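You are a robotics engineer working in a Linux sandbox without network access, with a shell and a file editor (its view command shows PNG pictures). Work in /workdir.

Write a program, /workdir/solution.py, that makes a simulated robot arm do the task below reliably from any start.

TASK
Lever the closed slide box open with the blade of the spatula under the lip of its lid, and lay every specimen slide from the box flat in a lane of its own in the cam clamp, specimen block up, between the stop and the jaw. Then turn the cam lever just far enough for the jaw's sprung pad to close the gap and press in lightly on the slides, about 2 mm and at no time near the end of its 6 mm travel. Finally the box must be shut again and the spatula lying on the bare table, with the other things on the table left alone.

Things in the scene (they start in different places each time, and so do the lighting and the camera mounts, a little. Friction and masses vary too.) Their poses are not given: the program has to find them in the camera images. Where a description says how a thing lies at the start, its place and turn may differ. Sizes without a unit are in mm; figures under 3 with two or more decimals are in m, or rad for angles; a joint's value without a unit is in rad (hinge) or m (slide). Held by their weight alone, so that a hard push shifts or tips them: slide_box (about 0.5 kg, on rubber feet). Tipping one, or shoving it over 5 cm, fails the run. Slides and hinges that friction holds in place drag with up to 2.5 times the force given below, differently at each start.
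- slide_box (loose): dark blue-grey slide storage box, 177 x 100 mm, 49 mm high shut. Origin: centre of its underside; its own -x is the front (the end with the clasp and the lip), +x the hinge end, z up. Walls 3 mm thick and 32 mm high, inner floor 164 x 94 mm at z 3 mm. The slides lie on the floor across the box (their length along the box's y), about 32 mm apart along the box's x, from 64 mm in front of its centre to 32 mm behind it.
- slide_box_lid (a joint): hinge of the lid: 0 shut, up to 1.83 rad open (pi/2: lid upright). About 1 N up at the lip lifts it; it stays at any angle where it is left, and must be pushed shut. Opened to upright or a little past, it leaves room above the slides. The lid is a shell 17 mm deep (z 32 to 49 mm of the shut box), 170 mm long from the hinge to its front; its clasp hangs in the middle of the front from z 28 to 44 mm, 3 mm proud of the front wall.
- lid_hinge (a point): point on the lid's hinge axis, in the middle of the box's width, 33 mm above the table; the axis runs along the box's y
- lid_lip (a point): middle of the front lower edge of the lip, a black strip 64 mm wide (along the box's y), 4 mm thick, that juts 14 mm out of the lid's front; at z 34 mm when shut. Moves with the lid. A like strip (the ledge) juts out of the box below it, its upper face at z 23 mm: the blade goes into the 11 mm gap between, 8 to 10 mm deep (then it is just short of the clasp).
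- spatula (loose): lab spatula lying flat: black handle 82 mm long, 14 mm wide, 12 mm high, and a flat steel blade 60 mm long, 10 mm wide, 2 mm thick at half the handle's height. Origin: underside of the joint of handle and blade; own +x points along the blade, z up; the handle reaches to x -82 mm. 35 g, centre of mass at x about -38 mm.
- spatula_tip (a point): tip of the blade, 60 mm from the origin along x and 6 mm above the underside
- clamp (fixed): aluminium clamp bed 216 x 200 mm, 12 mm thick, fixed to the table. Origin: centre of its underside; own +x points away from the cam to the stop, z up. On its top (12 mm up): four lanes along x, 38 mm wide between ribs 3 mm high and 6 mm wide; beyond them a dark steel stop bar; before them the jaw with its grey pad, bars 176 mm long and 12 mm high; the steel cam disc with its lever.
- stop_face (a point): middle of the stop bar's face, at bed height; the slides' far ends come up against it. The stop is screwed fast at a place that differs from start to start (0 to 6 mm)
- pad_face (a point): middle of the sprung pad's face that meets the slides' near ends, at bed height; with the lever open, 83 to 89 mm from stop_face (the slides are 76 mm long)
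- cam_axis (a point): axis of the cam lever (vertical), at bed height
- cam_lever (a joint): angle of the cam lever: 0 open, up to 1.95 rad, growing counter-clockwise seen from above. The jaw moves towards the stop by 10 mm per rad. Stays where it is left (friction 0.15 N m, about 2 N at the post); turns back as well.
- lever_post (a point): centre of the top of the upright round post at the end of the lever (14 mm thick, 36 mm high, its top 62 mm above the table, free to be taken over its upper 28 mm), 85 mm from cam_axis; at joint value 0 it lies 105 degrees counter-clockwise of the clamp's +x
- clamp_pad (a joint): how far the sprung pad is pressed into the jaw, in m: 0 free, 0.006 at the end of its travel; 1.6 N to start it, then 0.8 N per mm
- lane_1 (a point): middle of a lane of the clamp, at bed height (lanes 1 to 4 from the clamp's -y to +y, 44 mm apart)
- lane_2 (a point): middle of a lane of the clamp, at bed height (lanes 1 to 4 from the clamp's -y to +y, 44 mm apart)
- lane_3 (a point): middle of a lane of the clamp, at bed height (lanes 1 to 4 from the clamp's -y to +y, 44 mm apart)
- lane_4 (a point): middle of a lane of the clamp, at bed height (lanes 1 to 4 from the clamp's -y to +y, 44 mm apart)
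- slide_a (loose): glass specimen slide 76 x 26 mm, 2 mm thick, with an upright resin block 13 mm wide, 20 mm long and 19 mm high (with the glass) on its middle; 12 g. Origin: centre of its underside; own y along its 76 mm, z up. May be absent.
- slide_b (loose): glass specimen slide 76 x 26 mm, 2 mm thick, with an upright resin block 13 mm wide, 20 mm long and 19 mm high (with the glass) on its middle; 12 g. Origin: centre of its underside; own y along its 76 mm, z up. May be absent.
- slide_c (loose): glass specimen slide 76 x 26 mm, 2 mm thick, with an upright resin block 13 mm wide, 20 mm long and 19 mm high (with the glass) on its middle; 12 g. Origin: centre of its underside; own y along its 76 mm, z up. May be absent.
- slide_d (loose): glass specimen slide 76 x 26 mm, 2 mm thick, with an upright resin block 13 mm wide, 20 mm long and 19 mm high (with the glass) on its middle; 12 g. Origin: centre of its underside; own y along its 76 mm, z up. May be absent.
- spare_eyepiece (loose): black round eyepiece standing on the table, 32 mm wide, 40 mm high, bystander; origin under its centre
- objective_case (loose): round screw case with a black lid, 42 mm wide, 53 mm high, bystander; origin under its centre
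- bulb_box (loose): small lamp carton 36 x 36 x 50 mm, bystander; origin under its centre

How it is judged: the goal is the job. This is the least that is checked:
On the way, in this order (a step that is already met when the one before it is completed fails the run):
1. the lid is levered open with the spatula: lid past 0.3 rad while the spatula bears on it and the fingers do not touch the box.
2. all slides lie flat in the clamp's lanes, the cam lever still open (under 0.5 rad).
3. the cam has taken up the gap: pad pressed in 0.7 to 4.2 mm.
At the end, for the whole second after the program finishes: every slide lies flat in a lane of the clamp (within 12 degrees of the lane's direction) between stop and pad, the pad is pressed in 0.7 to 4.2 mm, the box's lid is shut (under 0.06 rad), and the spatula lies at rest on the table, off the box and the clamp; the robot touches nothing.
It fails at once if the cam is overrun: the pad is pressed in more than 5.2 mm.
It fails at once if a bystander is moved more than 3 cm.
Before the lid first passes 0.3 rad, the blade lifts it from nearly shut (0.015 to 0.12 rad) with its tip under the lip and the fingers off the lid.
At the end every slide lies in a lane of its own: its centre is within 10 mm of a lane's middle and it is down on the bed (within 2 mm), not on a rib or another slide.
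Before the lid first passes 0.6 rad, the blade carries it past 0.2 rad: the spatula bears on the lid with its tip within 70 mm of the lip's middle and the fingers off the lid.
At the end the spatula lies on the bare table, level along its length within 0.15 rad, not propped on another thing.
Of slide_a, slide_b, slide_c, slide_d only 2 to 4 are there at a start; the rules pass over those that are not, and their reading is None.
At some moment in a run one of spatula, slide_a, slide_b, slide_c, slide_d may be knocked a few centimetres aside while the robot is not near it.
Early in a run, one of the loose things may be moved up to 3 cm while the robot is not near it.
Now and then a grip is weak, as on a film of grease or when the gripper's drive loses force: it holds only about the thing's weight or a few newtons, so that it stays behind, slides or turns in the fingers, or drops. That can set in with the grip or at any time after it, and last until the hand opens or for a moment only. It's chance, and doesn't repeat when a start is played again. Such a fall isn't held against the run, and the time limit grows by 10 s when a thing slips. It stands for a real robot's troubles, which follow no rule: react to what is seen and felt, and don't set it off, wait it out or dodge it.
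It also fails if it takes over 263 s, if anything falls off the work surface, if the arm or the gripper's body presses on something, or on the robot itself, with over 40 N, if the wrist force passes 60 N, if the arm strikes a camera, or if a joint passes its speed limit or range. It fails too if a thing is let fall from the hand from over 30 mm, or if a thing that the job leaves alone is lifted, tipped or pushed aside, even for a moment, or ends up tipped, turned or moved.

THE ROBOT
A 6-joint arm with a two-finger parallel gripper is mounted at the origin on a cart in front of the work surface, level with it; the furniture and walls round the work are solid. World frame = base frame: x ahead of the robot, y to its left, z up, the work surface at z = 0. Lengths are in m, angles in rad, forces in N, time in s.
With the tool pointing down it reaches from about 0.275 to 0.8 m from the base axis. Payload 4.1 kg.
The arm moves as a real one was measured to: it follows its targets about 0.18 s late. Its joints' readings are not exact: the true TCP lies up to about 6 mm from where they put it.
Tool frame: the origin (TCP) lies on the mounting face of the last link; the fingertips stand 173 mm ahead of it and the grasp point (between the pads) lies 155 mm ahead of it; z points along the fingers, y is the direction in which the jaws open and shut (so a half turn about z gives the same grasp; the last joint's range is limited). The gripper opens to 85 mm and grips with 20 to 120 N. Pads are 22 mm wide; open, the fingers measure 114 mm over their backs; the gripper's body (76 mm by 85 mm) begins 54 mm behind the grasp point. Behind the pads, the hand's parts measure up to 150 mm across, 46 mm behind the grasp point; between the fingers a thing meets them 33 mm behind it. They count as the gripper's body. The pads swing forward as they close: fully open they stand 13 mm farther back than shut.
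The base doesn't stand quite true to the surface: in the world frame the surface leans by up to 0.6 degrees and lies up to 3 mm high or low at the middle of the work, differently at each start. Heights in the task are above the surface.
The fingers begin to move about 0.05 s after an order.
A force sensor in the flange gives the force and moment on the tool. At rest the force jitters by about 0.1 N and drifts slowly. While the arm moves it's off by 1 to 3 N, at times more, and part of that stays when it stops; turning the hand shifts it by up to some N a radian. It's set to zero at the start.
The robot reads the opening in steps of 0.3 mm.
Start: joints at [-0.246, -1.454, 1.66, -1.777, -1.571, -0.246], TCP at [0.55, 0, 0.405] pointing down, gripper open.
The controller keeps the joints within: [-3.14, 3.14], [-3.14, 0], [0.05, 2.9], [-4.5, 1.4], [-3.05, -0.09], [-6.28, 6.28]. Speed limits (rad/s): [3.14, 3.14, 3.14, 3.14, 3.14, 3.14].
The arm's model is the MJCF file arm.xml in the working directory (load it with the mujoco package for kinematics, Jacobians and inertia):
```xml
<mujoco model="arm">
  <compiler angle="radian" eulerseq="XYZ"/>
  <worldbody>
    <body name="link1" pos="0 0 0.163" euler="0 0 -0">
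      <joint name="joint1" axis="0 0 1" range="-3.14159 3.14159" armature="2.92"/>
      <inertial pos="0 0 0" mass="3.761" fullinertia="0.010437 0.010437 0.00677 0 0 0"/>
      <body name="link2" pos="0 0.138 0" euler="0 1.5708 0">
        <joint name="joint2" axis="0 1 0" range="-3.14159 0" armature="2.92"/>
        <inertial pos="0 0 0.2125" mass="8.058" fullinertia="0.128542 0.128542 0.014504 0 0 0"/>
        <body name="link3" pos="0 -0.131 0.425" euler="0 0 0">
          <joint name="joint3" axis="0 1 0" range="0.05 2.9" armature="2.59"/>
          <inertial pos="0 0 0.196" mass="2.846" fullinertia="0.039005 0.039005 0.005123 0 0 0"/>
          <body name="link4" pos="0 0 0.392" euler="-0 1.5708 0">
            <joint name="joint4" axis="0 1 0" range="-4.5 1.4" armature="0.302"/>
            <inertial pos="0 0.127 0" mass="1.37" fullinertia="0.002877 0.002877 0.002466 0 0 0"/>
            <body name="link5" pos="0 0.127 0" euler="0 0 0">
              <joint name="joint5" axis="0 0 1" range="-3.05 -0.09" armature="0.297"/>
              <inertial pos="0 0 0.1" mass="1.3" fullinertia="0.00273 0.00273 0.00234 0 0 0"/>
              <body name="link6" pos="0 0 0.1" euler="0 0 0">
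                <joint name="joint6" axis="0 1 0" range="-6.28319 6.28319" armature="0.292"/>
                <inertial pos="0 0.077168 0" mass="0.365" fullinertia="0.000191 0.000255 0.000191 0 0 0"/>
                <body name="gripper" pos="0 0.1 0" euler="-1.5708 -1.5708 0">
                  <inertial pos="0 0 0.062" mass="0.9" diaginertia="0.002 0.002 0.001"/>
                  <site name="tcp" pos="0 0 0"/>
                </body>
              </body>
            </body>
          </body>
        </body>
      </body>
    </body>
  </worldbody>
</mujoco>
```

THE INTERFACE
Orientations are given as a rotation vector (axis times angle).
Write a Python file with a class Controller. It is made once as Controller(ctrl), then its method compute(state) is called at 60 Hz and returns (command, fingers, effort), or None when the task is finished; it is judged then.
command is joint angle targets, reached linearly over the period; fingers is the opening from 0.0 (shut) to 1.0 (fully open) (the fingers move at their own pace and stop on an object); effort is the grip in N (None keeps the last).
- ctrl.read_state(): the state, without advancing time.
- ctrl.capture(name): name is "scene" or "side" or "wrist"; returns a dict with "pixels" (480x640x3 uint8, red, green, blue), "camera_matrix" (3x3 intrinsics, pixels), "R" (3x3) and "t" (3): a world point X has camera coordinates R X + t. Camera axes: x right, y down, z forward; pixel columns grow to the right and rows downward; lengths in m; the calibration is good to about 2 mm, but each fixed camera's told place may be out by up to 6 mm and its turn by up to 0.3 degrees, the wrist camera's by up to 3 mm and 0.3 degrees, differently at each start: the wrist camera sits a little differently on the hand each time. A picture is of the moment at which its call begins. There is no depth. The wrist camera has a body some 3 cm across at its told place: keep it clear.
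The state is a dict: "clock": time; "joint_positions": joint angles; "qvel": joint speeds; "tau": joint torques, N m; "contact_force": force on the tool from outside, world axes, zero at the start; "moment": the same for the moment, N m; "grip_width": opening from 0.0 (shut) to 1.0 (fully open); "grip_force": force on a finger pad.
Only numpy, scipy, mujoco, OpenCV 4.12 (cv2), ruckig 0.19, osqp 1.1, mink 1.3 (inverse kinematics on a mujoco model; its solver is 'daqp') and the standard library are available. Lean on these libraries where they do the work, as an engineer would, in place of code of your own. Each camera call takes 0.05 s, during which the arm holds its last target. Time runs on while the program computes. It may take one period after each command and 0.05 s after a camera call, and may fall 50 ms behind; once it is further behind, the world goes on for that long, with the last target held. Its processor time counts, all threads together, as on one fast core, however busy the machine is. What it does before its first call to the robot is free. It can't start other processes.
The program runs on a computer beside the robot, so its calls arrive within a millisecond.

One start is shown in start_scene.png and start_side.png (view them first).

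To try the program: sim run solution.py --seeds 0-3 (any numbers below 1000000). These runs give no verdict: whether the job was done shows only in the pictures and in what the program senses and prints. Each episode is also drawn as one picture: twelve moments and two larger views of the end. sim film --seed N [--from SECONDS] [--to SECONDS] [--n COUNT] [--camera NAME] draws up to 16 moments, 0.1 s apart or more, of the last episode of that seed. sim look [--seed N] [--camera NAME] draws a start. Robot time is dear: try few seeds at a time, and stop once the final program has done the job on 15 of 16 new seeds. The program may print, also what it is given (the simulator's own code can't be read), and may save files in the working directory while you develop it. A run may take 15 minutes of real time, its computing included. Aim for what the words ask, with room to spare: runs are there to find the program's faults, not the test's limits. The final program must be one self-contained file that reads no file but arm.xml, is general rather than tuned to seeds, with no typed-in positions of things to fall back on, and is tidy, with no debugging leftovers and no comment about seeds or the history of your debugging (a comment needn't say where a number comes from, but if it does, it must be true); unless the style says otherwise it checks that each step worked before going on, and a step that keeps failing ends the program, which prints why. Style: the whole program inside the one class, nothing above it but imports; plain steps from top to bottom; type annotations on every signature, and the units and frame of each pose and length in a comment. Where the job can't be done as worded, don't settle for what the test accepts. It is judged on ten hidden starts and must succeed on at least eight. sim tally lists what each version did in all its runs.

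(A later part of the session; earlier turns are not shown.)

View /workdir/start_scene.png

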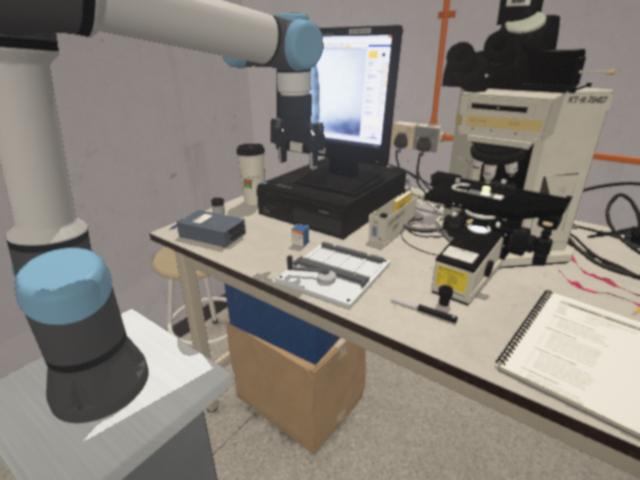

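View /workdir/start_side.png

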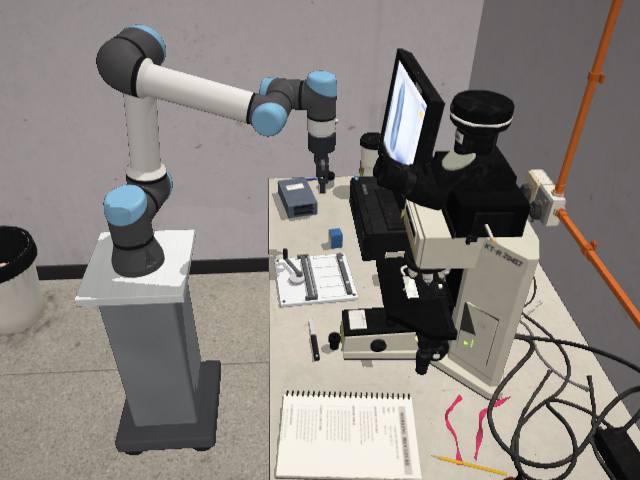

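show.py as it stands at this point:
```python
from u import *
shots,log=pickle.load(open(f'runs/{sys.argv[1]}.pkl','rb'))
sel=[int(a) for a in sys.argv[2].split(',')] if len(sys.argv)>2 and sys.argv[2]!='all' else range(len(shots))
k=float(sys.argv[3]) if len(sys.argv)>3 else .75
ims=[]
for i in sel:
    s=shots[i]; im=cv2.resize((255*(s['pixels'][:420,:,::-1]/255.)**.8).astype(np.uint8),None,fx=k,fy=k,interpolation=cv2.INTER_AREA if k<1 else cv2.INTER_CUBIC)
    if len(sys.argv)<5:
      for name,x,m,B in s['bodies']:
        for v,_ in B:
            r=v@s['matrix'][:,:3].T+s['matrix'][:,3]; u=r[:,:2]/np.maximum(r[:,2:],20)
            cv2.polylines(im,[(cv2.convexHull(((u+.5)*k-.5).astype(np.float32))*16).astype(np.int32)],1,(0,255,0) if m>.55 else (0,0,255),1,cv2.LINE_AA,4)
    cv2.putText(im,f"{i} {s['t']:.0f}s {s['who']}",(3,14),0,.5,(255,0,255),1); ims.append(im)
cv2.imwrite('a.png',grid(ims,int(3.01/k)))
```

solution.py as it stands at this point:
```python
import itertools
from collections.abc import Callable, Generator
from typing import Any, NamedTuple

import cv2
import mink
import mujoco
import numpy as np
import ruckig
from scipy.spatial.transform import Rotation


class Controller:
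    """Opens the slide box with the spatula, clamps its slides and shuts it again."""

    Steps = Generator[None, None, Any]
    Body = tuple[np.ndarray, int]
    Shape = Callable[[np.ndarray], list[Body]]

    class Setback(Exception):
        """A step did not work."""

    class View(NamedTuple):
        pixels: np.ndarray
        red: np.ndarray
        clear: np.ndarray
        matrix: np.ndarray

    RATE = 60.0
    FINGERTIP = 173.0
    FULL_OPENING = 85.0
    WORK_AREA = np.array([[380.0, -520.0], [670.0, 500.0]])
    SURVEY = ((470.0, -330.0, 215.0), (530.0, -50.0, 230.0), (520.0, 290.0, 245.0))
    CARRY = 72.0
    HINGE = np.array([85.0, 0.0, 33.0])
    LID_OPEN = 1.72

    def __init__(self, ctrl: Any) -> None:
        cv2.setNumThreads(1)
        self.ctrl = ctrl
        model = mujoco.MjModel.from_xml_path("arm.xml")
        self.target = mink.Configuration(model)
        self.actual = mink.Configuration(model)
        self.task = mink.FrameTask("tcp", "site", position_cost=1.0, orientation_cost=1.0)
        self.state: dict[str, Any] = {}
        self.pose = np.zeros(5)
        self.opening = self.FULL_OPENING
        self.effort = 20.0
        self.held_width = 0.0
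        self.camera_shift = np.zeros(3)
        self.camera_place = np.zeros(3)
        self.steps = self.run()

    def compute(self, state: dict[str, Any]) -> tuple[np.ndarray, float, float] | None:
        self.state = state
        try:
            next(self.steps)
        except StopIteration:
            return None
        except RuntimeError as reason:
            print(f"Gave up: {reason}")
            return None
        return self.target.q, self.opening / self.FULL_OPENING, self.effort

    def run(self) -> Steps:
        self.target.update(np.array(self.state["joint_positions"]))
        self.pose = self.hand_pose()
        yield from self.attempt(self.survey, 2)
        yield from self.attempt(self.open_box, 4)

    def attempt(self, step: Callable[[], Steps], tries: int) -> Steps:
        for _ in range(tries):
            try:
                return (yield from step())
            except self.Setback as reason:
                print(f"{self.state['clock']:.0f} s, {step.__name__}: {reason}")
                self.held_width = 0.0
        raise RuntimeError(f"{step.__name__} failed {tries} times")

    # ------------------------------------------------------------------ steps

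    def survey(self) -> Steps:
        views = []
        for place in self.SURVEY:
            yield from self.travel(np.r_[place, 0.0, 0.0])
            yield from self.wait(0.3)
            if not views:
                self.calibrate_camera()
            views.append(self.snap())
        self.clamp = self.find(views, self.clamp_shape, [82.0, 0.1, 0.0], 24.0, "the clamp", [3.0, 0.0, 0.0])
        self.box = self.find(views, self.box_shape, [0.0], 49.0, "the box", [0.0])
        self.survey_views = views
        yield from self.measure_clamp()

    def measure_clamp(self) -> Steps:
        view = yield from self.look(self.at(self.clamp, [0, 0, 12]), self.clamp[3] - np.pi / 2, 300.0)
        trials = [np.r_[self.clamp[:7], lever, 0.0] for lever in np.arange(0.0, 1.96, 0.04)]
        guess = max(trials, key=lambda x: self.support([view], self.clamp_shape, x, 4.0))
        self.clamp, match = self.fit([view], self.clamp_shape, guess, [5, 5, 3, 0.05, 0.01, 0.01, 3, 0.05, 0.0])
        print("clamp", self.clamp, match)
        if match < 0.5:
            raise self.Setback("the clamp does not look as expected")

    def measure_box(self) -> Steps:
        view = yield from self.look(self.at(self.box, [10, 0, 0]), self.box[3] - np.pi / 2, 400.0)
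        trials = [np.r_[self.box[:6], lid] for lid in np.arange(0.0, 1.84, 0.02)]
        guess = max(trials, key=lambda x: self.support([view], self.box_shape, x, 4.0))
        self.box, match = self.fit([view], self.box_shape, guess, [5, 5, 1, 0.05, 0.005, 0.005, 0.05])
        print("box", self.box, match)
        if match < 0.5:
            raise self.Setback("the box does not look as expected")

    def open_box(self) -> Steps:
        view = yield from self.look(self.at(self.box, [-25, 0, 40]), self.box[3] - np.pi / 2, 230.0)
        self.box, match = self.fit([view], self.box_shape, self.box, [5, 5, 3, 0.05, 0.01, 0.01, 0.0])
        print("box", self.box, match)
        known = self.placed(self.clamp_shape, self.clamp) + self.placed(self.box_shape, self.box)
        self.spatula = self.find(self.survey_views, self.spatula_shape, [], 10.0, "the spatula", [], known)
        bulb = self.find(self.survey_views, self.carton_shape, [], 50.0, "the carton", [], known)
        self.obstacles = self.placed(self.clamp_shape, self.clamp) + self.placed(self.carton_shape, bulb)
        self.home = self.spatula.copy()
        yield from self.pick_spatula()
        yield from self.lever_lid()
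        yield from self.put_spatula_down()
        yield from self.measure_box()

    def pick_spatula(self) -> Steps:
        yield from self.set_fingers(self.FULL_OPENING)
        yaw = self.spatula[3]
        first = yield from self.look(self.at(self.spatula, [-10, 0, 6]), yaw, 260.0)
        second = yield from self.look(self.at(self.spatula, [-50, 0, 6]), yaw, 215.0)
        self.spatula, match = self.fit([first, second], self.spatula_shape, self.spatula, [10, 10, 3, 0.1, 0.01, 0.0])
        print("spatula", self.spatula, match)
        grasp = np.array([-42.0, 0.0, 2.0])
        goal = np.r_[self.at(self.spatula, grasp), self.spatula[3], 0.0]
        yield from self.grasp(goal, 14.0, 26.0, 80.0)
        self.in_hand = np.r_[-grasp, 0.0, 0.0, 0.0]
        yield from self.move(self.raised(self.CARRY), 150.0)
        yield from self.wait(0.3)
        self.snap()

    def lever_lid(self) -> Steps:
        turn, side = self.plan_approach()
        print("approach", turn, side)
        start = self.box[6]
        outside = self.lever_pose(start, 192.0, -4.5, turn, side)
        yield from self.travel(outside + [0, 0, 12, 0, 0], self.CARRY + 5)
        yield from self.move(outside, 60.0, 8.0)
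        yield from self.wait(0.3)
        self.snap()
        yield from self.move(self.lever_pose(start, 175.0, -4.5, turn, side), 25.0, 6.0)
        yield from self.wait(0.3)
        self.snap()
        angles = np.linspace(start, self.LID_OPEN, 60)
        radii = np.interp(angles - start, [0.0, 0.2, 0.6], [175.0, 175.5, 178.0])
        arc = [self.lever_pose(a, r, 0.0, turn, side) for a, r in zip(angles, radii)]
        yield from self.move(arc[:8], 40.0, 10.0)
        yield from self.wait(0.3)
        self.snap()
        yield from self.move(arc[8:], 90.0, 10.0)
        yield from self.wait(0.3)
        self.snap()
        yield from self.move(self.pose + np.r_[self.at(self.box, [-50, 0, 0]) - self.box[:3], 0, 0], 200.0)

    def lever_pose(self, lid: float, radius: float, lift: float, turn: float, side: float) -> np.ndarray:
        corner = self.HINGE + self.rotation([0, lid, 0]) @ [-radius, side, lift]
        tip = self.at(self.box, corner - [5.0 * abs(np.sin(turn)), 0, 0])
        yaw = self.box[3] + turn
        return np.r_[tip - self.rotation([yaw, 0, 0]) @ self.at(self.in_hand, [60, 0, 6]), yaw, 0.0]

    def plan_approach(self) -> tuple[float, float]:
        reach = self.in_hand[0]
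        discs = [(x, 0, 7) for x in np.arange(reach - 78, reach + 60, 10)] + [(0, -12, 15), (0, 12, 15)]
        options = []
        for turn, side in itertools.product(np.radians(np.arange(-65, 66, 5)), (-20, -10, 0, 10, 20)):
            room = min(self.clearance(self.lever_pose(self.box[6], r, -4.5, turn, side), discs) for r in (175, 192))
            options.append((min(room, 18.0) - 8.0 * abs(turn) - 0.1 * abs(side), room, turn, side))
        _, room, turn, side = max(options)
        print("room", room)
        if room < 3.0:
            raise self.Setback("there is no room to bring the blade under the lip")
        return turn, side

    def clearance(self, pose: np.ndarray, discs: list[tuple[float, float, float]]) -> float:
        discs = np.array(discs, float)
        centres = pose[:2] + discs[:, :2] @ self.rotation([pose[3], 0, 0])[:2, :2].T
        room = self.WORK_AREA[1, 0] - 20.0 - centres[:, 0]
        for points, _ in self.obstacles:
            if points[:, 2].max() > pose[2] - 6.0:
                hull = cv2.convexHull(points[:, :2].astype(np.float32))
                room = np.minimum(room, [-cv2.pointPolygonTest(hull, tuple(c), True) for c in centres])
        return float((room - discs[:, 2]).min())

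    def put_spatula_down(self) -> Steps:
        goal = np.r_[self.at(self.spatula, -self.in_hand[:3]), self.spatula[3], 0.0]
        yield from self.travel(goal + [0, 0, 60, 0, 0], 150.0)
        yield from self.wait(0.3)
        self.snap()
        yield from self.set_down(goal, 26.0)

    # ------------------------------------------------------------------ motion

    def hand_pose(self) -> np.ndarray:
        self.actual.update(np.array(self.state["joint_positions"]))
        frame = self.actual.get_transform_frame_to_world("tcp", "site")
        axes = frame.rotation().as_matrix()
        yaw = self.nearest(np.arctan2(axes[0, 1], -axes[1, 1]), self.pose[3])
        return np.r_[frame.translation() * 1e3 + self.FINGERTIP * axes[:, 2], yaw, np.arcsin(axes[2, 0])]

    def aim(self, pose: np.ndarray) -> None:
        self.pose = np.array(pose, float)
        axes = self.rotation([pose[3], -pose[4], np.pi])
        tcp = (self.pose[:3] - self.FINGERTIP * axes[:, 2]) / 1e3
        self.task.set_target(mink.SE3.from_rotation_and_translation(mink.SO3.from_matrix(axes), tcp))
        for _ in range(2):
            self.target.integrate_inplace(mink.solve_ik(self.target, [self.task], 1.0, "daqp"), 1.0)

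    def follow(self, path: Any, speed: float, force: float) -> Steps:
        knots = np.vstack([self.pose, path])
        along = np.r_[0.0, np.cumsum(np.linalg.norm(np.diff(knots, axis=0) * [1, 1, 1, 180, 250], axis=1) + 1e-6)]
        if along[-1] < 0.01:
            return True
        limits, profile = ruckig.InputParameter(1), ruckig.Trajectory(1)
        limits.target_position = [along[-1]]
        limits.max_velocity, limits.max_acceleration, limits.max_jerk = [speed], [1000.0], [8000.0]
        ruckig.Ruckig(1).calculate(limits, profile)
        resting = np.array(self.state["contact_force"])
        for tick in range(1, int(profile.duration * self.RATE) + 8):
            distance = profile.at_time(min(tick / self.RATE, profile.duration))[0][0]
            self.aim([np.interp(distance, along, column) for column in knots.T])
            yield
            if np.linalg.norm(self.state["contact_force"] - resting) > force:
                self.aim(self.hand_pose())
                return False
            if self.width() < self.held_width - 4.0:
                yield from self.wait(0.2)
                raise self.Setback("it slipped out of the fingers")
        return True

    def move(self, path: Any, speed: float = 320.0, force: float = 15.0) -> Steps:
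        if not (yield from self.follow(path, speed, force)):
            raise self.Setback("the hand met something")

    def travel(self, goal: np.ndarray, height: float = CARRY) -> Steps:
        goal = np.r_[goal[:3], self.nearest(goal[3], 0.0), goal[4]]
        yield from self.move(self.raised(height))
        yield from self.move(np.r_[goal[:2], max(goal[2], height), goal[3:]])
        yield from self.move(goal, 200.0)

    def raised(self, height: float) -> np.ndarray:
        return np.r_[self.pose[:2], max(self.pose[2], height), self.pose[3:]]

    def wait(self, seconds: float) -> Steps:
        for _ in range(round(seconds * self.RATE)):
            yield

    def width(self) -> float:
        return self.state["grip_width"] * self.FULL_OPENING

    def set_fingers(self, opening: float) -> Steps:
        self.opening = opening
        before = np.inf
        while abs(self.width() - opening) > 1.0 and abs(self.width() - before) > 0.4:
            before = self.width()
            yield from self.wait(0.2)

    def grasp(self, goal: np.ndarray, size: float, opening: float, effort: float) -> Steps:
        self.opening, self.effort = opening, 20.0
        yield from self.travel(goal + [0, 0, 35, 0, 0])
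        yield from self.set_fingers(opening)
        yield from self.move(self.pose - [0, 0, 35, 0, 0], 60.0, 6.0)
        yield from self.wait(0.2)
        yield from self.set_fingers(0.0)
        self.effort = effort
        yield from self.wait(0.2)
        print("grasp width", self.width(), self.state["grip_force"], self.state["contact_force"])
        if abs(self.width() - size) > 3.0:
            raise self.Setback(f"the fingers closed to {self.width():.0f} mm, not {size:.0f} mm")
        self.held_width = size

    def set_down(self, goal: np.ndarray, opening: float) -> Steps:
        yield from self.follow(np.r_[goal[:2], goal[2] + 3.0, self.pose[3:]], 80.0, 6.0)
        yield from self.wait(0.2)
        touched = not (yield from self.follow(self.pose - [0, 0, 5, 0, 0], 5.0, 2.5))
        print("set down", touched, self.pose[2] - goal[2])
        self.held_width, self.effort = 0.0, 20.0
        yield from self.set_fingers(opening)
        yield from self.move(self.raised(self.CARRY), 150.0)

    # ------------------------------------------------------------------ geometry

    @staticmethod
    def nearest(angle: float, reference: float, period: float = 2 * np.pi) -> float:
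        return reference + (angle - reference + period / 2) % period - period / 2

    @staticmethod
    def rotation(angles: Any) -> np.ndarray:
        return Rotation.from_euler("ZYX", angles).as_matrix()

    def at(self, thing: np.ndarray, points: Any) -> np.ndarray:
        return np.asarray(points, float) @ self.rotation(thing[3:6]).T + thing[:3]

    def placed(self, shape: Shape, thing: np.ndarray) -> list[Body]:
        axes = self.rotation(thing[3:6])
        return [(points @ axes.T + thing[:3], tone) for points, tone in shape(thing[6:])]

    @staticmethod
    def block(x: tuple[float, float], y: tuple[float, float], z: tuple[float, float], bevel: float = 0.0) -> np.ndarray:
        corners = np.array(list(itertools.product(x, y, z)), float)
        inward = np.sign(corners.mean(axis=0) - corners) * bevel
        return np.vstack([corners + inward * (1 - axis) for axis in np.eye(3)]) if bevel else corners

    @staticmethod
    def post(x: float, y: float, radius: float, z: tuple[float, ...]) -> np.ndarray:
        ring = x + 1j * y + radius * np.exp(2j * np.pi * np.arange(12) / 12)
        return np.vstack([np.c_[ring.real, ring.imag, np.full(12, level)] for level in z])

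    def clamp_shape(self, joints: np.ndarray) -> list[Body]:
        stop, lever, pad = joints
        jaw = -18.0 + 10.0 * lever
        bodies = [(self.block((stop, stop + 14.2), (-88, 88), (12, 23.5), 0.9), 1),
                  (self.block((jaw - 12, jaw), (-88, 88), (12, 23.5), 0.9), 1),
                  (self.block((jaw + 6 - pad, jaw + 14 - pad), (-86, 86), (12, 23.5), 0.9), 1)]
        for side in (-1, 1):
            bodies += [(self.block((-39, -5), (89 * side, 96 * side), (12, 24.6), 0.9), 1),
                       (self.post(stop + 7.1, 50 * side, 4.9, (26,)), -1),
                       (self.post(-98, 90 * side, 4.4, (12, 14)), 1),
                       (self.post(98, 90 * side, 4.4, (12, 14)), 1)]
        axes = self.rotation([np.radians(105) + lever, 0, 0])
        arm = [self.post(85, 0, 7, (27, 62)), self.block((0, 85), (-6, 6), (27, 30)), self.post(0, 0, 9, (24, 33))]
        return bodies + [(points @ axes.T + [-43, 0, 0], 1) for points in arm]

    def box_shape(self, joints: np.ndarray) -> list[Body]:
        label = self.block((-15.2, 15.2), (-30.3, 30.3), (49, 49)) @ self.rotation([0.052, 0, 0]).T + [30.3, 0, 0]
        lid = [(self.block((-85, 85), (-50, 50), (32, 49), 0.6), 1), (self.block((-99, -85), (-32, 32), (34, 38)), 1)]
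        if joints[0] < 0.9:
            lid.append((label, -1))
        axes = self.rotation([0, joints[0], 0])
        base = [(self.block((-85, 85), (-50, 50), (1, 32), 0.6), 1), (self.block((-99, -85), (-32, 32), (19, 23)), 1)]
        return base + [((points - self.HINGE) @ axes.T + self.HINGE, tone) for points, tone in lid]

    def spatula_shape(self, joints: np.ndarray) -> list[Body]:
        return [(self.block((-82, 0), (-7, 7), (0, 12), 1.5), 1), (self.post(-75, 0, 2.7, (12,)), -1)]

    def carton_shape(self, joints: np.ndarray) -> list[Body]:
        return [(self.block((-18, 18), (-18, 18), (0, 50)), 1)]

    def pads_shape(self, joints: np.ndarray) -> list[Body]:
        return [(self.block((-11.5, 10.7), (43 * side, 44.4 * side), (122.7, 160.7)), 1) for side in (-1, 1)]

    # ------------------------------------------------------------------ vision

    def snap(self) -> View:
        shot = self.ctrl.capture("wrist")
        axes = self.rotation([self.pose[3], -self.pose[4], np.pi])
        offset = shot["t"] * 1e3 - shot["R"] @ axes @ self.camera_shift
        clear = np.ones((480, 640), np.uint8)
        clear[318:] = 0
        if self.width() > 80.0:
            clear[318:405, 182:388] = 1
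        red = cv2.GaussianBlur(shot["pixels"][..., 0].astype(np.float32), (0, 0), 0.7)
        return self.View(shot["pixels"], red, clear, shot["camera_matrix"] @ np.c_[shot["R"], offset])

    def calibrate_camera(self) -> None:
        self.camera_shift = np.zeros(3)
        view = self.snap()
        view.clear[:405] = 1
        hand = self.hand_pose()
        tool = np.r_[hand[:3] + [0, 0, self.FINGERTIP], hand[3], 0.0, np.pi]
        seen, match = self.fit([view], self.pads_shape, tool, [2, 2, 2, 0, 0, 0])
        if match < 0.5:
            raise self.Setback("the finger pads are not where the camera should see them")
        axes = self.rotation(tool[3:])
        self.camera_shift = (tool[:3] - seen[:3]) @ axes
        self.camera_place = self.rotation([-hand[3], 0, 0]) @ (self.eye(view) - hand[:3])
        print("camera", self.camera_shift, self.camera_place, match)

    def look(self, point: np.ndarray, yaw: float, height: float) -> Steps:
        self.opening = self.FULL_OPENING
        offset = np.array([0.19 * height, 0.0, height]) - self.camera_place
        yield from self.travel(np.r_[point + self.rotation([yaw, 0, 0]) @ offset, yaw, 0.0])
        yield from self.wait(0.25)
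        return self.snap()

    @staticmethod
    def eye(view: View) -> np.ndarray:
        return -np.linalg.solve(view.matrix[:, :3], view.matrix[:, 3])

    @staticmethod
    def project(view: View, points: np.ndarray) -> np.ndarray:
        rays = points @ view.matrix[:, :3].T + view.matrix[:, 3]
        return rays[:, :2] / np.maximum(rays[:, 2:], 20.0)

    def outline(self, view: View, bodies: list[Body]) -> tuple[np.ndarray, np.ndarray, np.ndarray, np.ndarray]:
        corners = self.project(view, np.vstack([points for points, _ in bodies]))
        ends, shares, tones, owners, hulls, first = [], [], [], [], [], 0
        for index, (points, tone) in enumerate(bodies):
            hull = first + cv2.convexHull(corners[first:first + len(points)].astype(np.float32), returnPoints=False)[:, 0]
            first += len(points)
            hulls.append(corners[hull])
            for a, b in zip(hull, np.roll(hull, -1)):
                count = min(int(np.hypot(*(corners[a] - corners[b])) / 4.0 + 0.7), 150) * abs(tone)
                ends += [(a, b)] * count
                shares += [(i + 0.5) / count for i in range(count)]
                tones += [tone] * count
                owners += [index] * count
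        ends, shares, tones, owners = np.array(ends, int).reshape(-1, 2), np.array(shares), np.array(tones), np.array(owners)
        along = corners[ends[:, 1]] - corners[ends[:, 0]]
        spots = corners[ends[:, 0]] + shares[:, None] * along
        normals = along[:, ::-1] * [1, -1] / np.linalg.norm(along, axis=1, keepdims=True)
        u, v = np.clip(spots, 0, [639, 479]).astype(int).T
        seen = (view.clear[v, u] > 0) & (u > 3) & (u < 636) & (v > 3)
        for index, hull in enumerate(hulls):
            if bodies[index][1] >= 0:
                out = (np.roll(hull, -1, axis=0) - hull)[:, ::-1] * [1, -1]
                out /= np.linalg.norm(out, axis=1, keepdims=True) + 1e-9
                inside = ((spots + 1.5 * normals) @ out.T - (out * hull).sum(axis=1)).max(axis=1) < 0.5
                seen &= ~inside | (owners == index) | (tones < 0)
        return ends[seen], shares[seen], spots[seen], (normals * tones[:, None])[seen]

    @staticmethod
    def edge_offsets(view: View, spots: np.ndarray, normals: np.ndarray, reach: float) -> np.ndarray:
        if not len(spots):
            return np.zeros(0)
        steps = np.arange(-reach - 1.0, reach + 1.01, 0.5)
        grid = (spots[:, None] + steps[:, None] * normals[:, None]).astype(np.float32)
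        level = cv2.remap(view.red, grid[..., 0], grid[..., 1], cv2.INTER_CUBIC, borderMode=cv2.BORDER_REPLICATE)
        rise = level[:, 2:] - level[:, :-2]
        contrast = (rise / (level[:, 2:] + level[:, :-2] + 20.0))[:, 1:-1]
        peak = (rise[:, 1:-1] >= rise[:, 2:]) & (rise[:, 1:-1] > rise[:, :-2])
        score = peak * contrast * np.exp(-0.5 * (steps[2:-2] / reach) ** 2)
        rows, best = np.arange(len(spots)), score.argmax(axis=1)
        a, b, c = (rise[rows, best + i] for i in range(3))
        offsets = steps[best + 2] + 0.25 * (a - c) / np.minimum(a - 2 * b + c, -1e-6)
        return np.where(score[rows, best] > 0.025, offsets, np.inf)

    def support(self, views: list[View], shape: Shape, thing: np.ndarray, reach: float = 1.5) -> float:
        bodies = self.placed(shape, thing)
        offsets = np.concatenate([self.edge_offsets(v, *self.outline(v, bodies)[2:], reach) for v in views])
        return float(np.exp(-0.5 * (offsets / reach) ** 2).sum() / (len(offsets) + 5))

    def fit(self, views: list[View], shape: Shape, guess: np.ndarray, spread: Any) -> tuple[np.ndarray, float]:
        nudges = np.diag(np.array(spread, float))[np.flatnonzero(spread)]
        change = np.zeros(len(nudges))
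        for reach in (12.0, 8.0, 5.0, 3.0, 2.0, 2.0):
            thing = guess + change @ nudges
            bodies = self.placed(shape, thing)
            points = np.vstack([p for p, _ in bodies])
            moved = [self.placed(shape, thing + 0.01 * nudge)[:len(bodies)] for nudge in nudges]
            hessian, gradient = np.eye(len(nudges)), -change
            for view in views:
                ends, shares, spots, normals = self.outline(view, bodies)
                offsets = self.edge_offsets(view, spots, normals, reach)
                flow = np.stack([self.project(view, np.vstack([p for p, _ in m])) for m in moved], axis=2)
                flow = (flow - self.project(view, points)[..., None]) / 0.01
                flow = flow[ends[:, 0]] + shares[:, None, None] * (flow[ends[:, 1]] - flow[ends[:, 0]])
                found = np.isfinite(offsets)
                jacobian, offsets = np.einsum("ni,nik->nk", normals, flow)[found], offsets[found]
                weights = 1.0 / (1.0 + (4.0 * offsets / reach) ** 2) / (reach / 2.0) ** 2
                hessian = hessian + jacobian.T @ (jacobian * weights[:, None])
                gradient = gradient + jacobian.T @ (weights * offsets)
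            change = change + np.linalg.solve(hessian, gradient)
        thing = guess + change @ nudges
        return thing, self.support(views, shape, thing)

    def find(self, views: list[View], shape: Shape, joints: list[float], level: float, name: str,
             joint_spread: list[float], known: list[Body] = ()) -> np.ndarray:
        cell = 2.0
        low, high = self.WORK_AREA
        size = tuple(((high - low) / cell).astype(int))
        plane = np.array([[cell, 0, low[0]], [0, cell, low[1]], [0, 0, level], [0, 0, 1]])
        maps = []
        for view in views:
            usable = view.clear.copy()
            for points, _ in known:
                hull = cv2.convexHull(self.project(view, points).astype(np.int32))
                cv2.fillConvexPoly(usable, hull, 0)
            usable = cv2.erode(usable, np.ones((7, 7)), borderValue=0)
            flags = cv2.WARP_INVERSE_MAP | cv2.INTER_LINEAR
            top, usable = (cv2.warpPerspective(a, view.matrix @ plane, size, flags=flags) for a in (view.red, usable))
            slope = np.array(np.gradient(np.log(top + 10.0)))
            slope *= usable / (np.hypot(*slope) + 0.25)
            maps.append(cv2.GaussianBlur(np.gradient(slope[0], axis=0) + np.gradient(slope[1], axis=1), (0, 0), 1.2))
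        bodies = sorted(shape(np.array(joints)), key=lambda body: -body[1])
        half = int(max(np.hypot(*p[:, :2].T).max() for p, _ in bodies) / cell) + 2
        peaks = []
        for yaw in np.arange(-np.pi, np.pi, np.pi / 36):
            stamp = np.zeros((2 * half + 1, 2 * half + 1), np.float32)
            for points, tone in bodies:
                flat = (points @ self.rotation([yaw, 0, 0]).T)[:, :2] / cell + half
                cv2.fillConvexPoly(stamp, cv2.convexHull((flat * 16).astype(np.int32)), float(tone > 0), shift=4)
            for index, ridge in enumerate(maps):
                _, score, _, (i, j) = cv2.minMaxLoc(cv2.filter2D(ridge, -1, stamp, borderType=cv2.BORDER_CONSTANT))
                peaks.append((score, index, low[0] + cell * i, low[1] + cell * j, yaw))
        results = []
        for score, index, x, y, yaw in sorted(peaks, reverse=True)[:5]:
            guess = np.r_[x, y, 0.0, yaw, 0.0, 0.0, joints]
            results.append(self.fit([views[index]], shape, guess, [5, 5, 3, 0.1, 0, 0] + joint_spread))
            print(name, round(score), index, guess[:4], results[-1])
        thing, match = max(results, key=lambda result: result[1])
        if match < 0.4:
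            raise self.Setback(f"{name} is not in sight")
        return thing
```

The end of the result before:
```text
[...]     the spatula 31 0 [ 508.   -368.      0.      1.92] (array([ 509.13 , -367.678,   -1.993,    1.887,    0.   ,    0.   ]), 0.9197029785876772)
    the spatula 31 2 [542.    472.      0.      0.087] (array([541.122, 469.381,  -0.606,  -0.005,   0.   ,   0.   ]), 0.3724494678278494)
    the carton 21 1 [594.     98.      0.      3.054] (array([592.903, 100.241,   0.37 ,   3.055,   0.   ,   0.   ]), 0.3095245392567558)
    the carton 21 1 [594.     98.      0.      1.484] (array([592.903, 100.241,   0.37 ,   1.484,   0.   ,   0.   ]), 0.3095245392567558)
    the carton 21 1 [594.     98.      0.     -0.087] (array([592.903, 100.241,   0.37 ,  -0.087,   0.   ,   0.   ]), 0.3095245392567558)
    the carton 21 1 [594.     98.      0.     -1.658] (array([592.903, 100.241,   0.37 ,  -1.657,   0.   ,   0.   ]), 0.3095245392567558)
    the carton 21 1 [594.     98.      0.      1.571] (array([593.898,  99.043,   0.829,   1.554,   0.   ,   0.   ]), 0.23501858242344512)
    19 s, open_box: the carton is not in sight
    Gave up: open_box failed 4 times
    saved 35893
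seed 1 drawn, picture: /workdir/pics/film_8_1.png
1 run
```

```bash
cd /workdir; python3 - <<'E'
s=open('solution.py').read()
s=s.replace("known: list[Body] = ()) -> np.ndarray:","known: list[Body] = (), tint=None) -> np.ndarray:")
s=s.replace("""(0, 0), 1.2))
""","""(0, 0), 1.2))
            if tint:
                maps[-1] -= 0.3 * (1 - usable * cv2.warpPerspective(tint(view).astype(np.float32), view.matrix @ plane, size, flags=flags))
""")
s=s.replace('"the spatula", [], known)','"the spatula", [], known, self.black)').replace('"the carton", [], known)','"the carton", [], known, self.blue)')
s=s.replace("""    @staticmethod
    def eye(""","""    @staticmethod
    def black(view: View) -> np.ndarray:
        return view.pixels.max(axis=2) < 0.4 * np.percentile(view.red[:318], 75)

    @staticmethod
    def blue(view: View) -> np.ndarray:
        return view.pixels[..., 2] > 1.2 * view.red + 8

    @staticmethod
    def eye(""")
s=s.replace("            print(name, round(score), index, guess[:4], results[-1])\n","")
s=s.replace("        if match < 0.4:","        print(name, thing, match)\n        if match < 0.4:").replace("borderType=cv2.BORDER_CONSTANT","borderType=cv2.BORDER_REPLICATE")
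open('solution.py','w').write(s)
E
cat solution.py devtail.py devextra.py > dev.py; sim run dev.py --seeds 1; python3 show.py 35893
```

View /workdir/a.png

```text
seed 1: ran (17.57 s, 3.77 s of it while the program computed)
  peaks (forces smoothed over 0.04 s; joint_speed as a share of its limit): {'wrist_N': 1.13, 'joint_speed': 0.21}
  printed:
    camera [0.792 1.575 1.321] [ 83.59  -16.257 143.074] 0.8357528708272142
    the clamp [ 537.154 -102.925    4.646   -0.07     0.       0.      82.489    0.1      0.   ] 0.9127867051400367
    the box [673.887 222.44    0.122  -3.107   0.      0.      0.   ] 0.045432861642675834
    6 s, survey: the box is not in sight
    camera [0.791 1.576 1.331] [ 83.589 -16.256 143.065] 0.8342452963428032
    the clamp [ 537.147 -102.993    4.716   -0.07     0.       0.      82.463    0.1      0.   ] 0.9083795499934808
    the box [673.936 222.524   0.124  -3.105   0.      0.      0.   ] 0.045720697046979945
    15 s, survey: the box is not in sight
    Gave up: survey failed 2 times
    saved 35893
seed 1 drawn, picture: /workdir/pics/film_9_1.png
1 run
```

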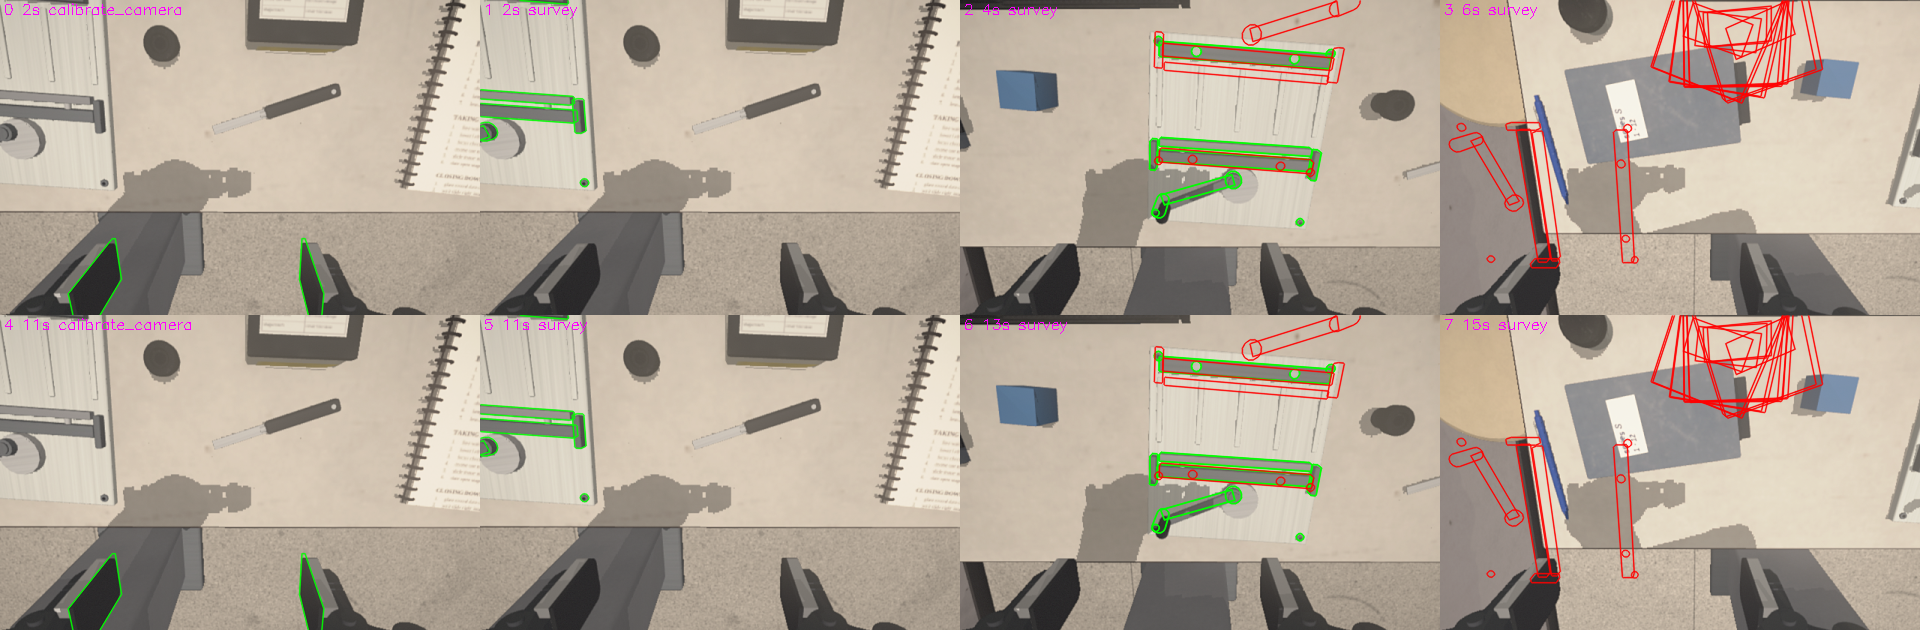

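```bash
cd /workdir; python3 - <<'E'
s=open('solution.py').read()
a=s.index("    def find(self")
s=s[:a]+'''    def search(self, views: list[View], bodies: list[Body], level: float, tint: Tint | None,
               known: list[Body]) -> list[np.ndarray]:
        cell = 2.0
        low, high = self.WORK_AREA
        size = tuple(((high - low) / cell).astype(int))
        plane = np.array([[cell, 0, low[0]], [0, cell, low[1]], [0, 0, level], [0, 0, 1]])
        total, cover = np.zeros((2, size[1], size[0]), np.float32)
        for view in views:
            usable = view.clear.astype(np.float32)
            for points, _ in known:
                cv2.fillConvexPoly(usable, cv2.convexHull(self.project(view, points).astype(np.int32)), 0.0)
            layers = np.dstack([view.red, cv2.erode(usable, np.ones((7, 7)), borderValue=0),
                                tint(view) if tint else np.ones_like(usable)]).astype(np.float32)
            red, usable, tinted = cv2.split(cv2.warpPerspective(layers, view.matrix @ plane, size,
                                                                flags=cv2.WARP_INVERSE_MAP | cv2.INTER_LINEAR))
            slope = np.array(np.gradient(np.log(red + 10.0)))
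            slope *= usable / (np.hypot(*slope) + 0.25)
            total += np.gradient(slope[0], axis=0) + np.gradient(slope[1], axis=1) - 0.3 * usable * (1.0 - tinted)
            cover += usable
        ridges = cv2.GaussianBlur(total / np.maximum(cover, 1.0), (0, 0), 1.2)
        half = int(max(np.hypot(*points[:, :2].T).max() for points, _ in bodies) / cell) + 2
        yaws, scores = np.arange(-np.pi, np.pi, np.pi / 36), []
        for yaw in yaws:
            stamp = np.zeros((2 * half + 1, 2 * half + 1), np.float32)
            for points, tone in sorted(bodies, key=self.is_light):
                flat = (points @ self.rotation([yaw, 0, 0]).T)[:, :2] / cell + half
                cv2.fillConvexPoly(stamp, cv2.convexHull((flat * 16).astype(np.int32)), float(tone > 0), shift=4)
            scores.append(cv2.filter2D(ridges, -1, stamp, borderType=cv2.BORDER_CONSTANT))
        best, turn = np.max(scores, axis=0), yaws[np.argmax(scores, axis=0)]
        rows, columns = np.nonzero((best == cv2.dilate(best, np.ones((11, 11)))) & (best > 0.4 * best.max()))
        order = np.argsort(-best[rows, columns])
        return [np.r_[low + cell * np.array([i, j]), 0.0, turn[j, i], 0.0, 0.0] for j, i in zip(rows[order], columns[order])]

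    @staticmethod
    def is_light(body: Body) -> bool:
        return body[1] < 0

    def find(self, views: list[View], shape: Shape, joints: list[float], level: float, name: str,
             joint_spread: list[float], known: list[Body] = (), tint=None) -> np.ndarray:
        results = []
        for place in self.search(views, shape(np.array(joints)), level, tint, known)[:4]:
            results.append(self.fit(views, shape, np.r_[place, joints], [5, 5, 3, 0.1, 0, 0] + joint_spread))
            if results[-1][1] > 0.7:
                break
        thing, match = max(results, key=lambda result: result[1])
        print(name, thing, [round(r[1],2) for r in results])
        if match < 0.4:
            raise self.Setback(f"{name} is not in sight")
        return thing
'''
s=s.replace("    RATE = 60.0","    Tint = Callable[[View], np.ndarray]\n\n    RATE = 60.0").replace("< 0.4 * np.percentile","< 0.5 * np.percentile")
open('solution.py','w').write(s)
E
cat > ex2.py <<'E'
    def run(self):
        self.target.update(np.array(self.state["joint_positions"])); self.pose = self.hand_pose()
        for i,place in enumerate(self.SURVEY):
            yield from self.travel(np.r_[place, 0.0, 0.0]); yield from self.wait(0.3)
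            if not i: self.calibrate_camera()
            self.snap()
E
cat solution.py devtail.py ex2.py > dev2.py; sim run dev2.py --seeds 3-11 | grep -E "camera|saved"|paste - -; cat solution.py devtail.py devextra.py > dev.py; sim run dev.py --seeds 1; python3 show.py 35893
```

View /workdir/a.png

```text
    camera [-0.651 -0.535  2.077] [ 83.591 -16.255 143.074] 0.8357640076194697	    saved 35532
    camera [-0.776 -0.507 -1.54 ] [ 83.591 -16.253 143.074] 0.8019297842290533	    saved 35971
    camera [-2.481 -1.102 -0.709] [ 83.593 -16.257 143.073] 0.8065180755108847	    saved 34942
    camera [-0.394 -1.356  2.966] [ 83.59  -16.256 143.074] 0.8480300512718264	    saved 34918
    camera [-0.275  0.413  1.394] [ 83.593 -16.253 143.067] 0.8367527595801018	    saved 35950
    camera [0.196 0.708 1.22 ] [ 83.592 -16.259 143.066] 0.8462627939859426	    saved 36186
    camera [-0.407 -1.609  1.419] [ 83.594 -16.258 143.071] 0.8721234708203781	    saved 34803
    camera [ 1.477  1.441 -0.492] [ 83.591 -16.256 143.074] 0.8385257578008587	    saved 35995
    camera [ 2.004 -1.196 -0.359] [ 83.591 -16.261 143.072] 0.8554230836367971	    saved 34230
seed 1: ran (15.61 s, 2.23 s of it while the program computed)
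  peaks (forces smoothed over 0.04 s; joint_speed as a share of its limit): {'wrist_N': 1.12, 'joint_speed': 0.23}
  printed:
    camera [0.792 1.575 1.321] [ 83.59  -16.257 143.074] 0.8357528708272142
    the clamp [ 537.268 -100.508   -0.721   -0.074    0.       0.      84.142    0.1      0.   ] [0.77]
    the box [566.839 305.16    0.269   1.716   0.      0.      0.   ] [0.96]
    clamp [ 537.979 -100.857    1.443   -0.07     0.001    0.001   83.913    0.195    0.   ] 0.9068399756839113
    box [567.204 304.922   0.361   1.715  -0.01   -0.001   0.   ] 0.9388177695820632
    the spatula [ 595.331 -347.636    0.519    1.533    0.       0.   ] [0.22, 0.3, 0.18, 0.36]
    11 s, open_box: the spatula is not in sight
    box [567.334 304.838   0.398   1.715  -0.01   -0.002   0.   ] 0.9390951173427756
    the spatula [ 595.331 -347.636    0.519    1.533    0.       0.   ] [0.22, 0.3, 0.18, 0.36]
    12 s, open_box: the spatula is not in sight
    box [567.34  304.851   0.376   1.715  -0.01   -0.003   0.   ] 0.943593843314938
    the spatula [ 595.331 -347.636    0.519    1.533    0.       0.   ] [0.22, 0.3, 0.18, 0.36]
    13 s, open_box: the spatula is not in sight
    box [567.337 304.842   0.381   1.715  -0.01   -0.002   0.   ] 0.9398822701526313
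    the spatula [ 595.331 -347.636    0.519    1.533    0.       0.   ] [0.22, 0.3, 0.18, 0.36]
    14 s, open_box: the spatula is not in sight
    Gave up: open_box failed 4 times
    saved 35893
seed 1 drawn, picture: /workdir/pics/film_19_1.png
1 run
```

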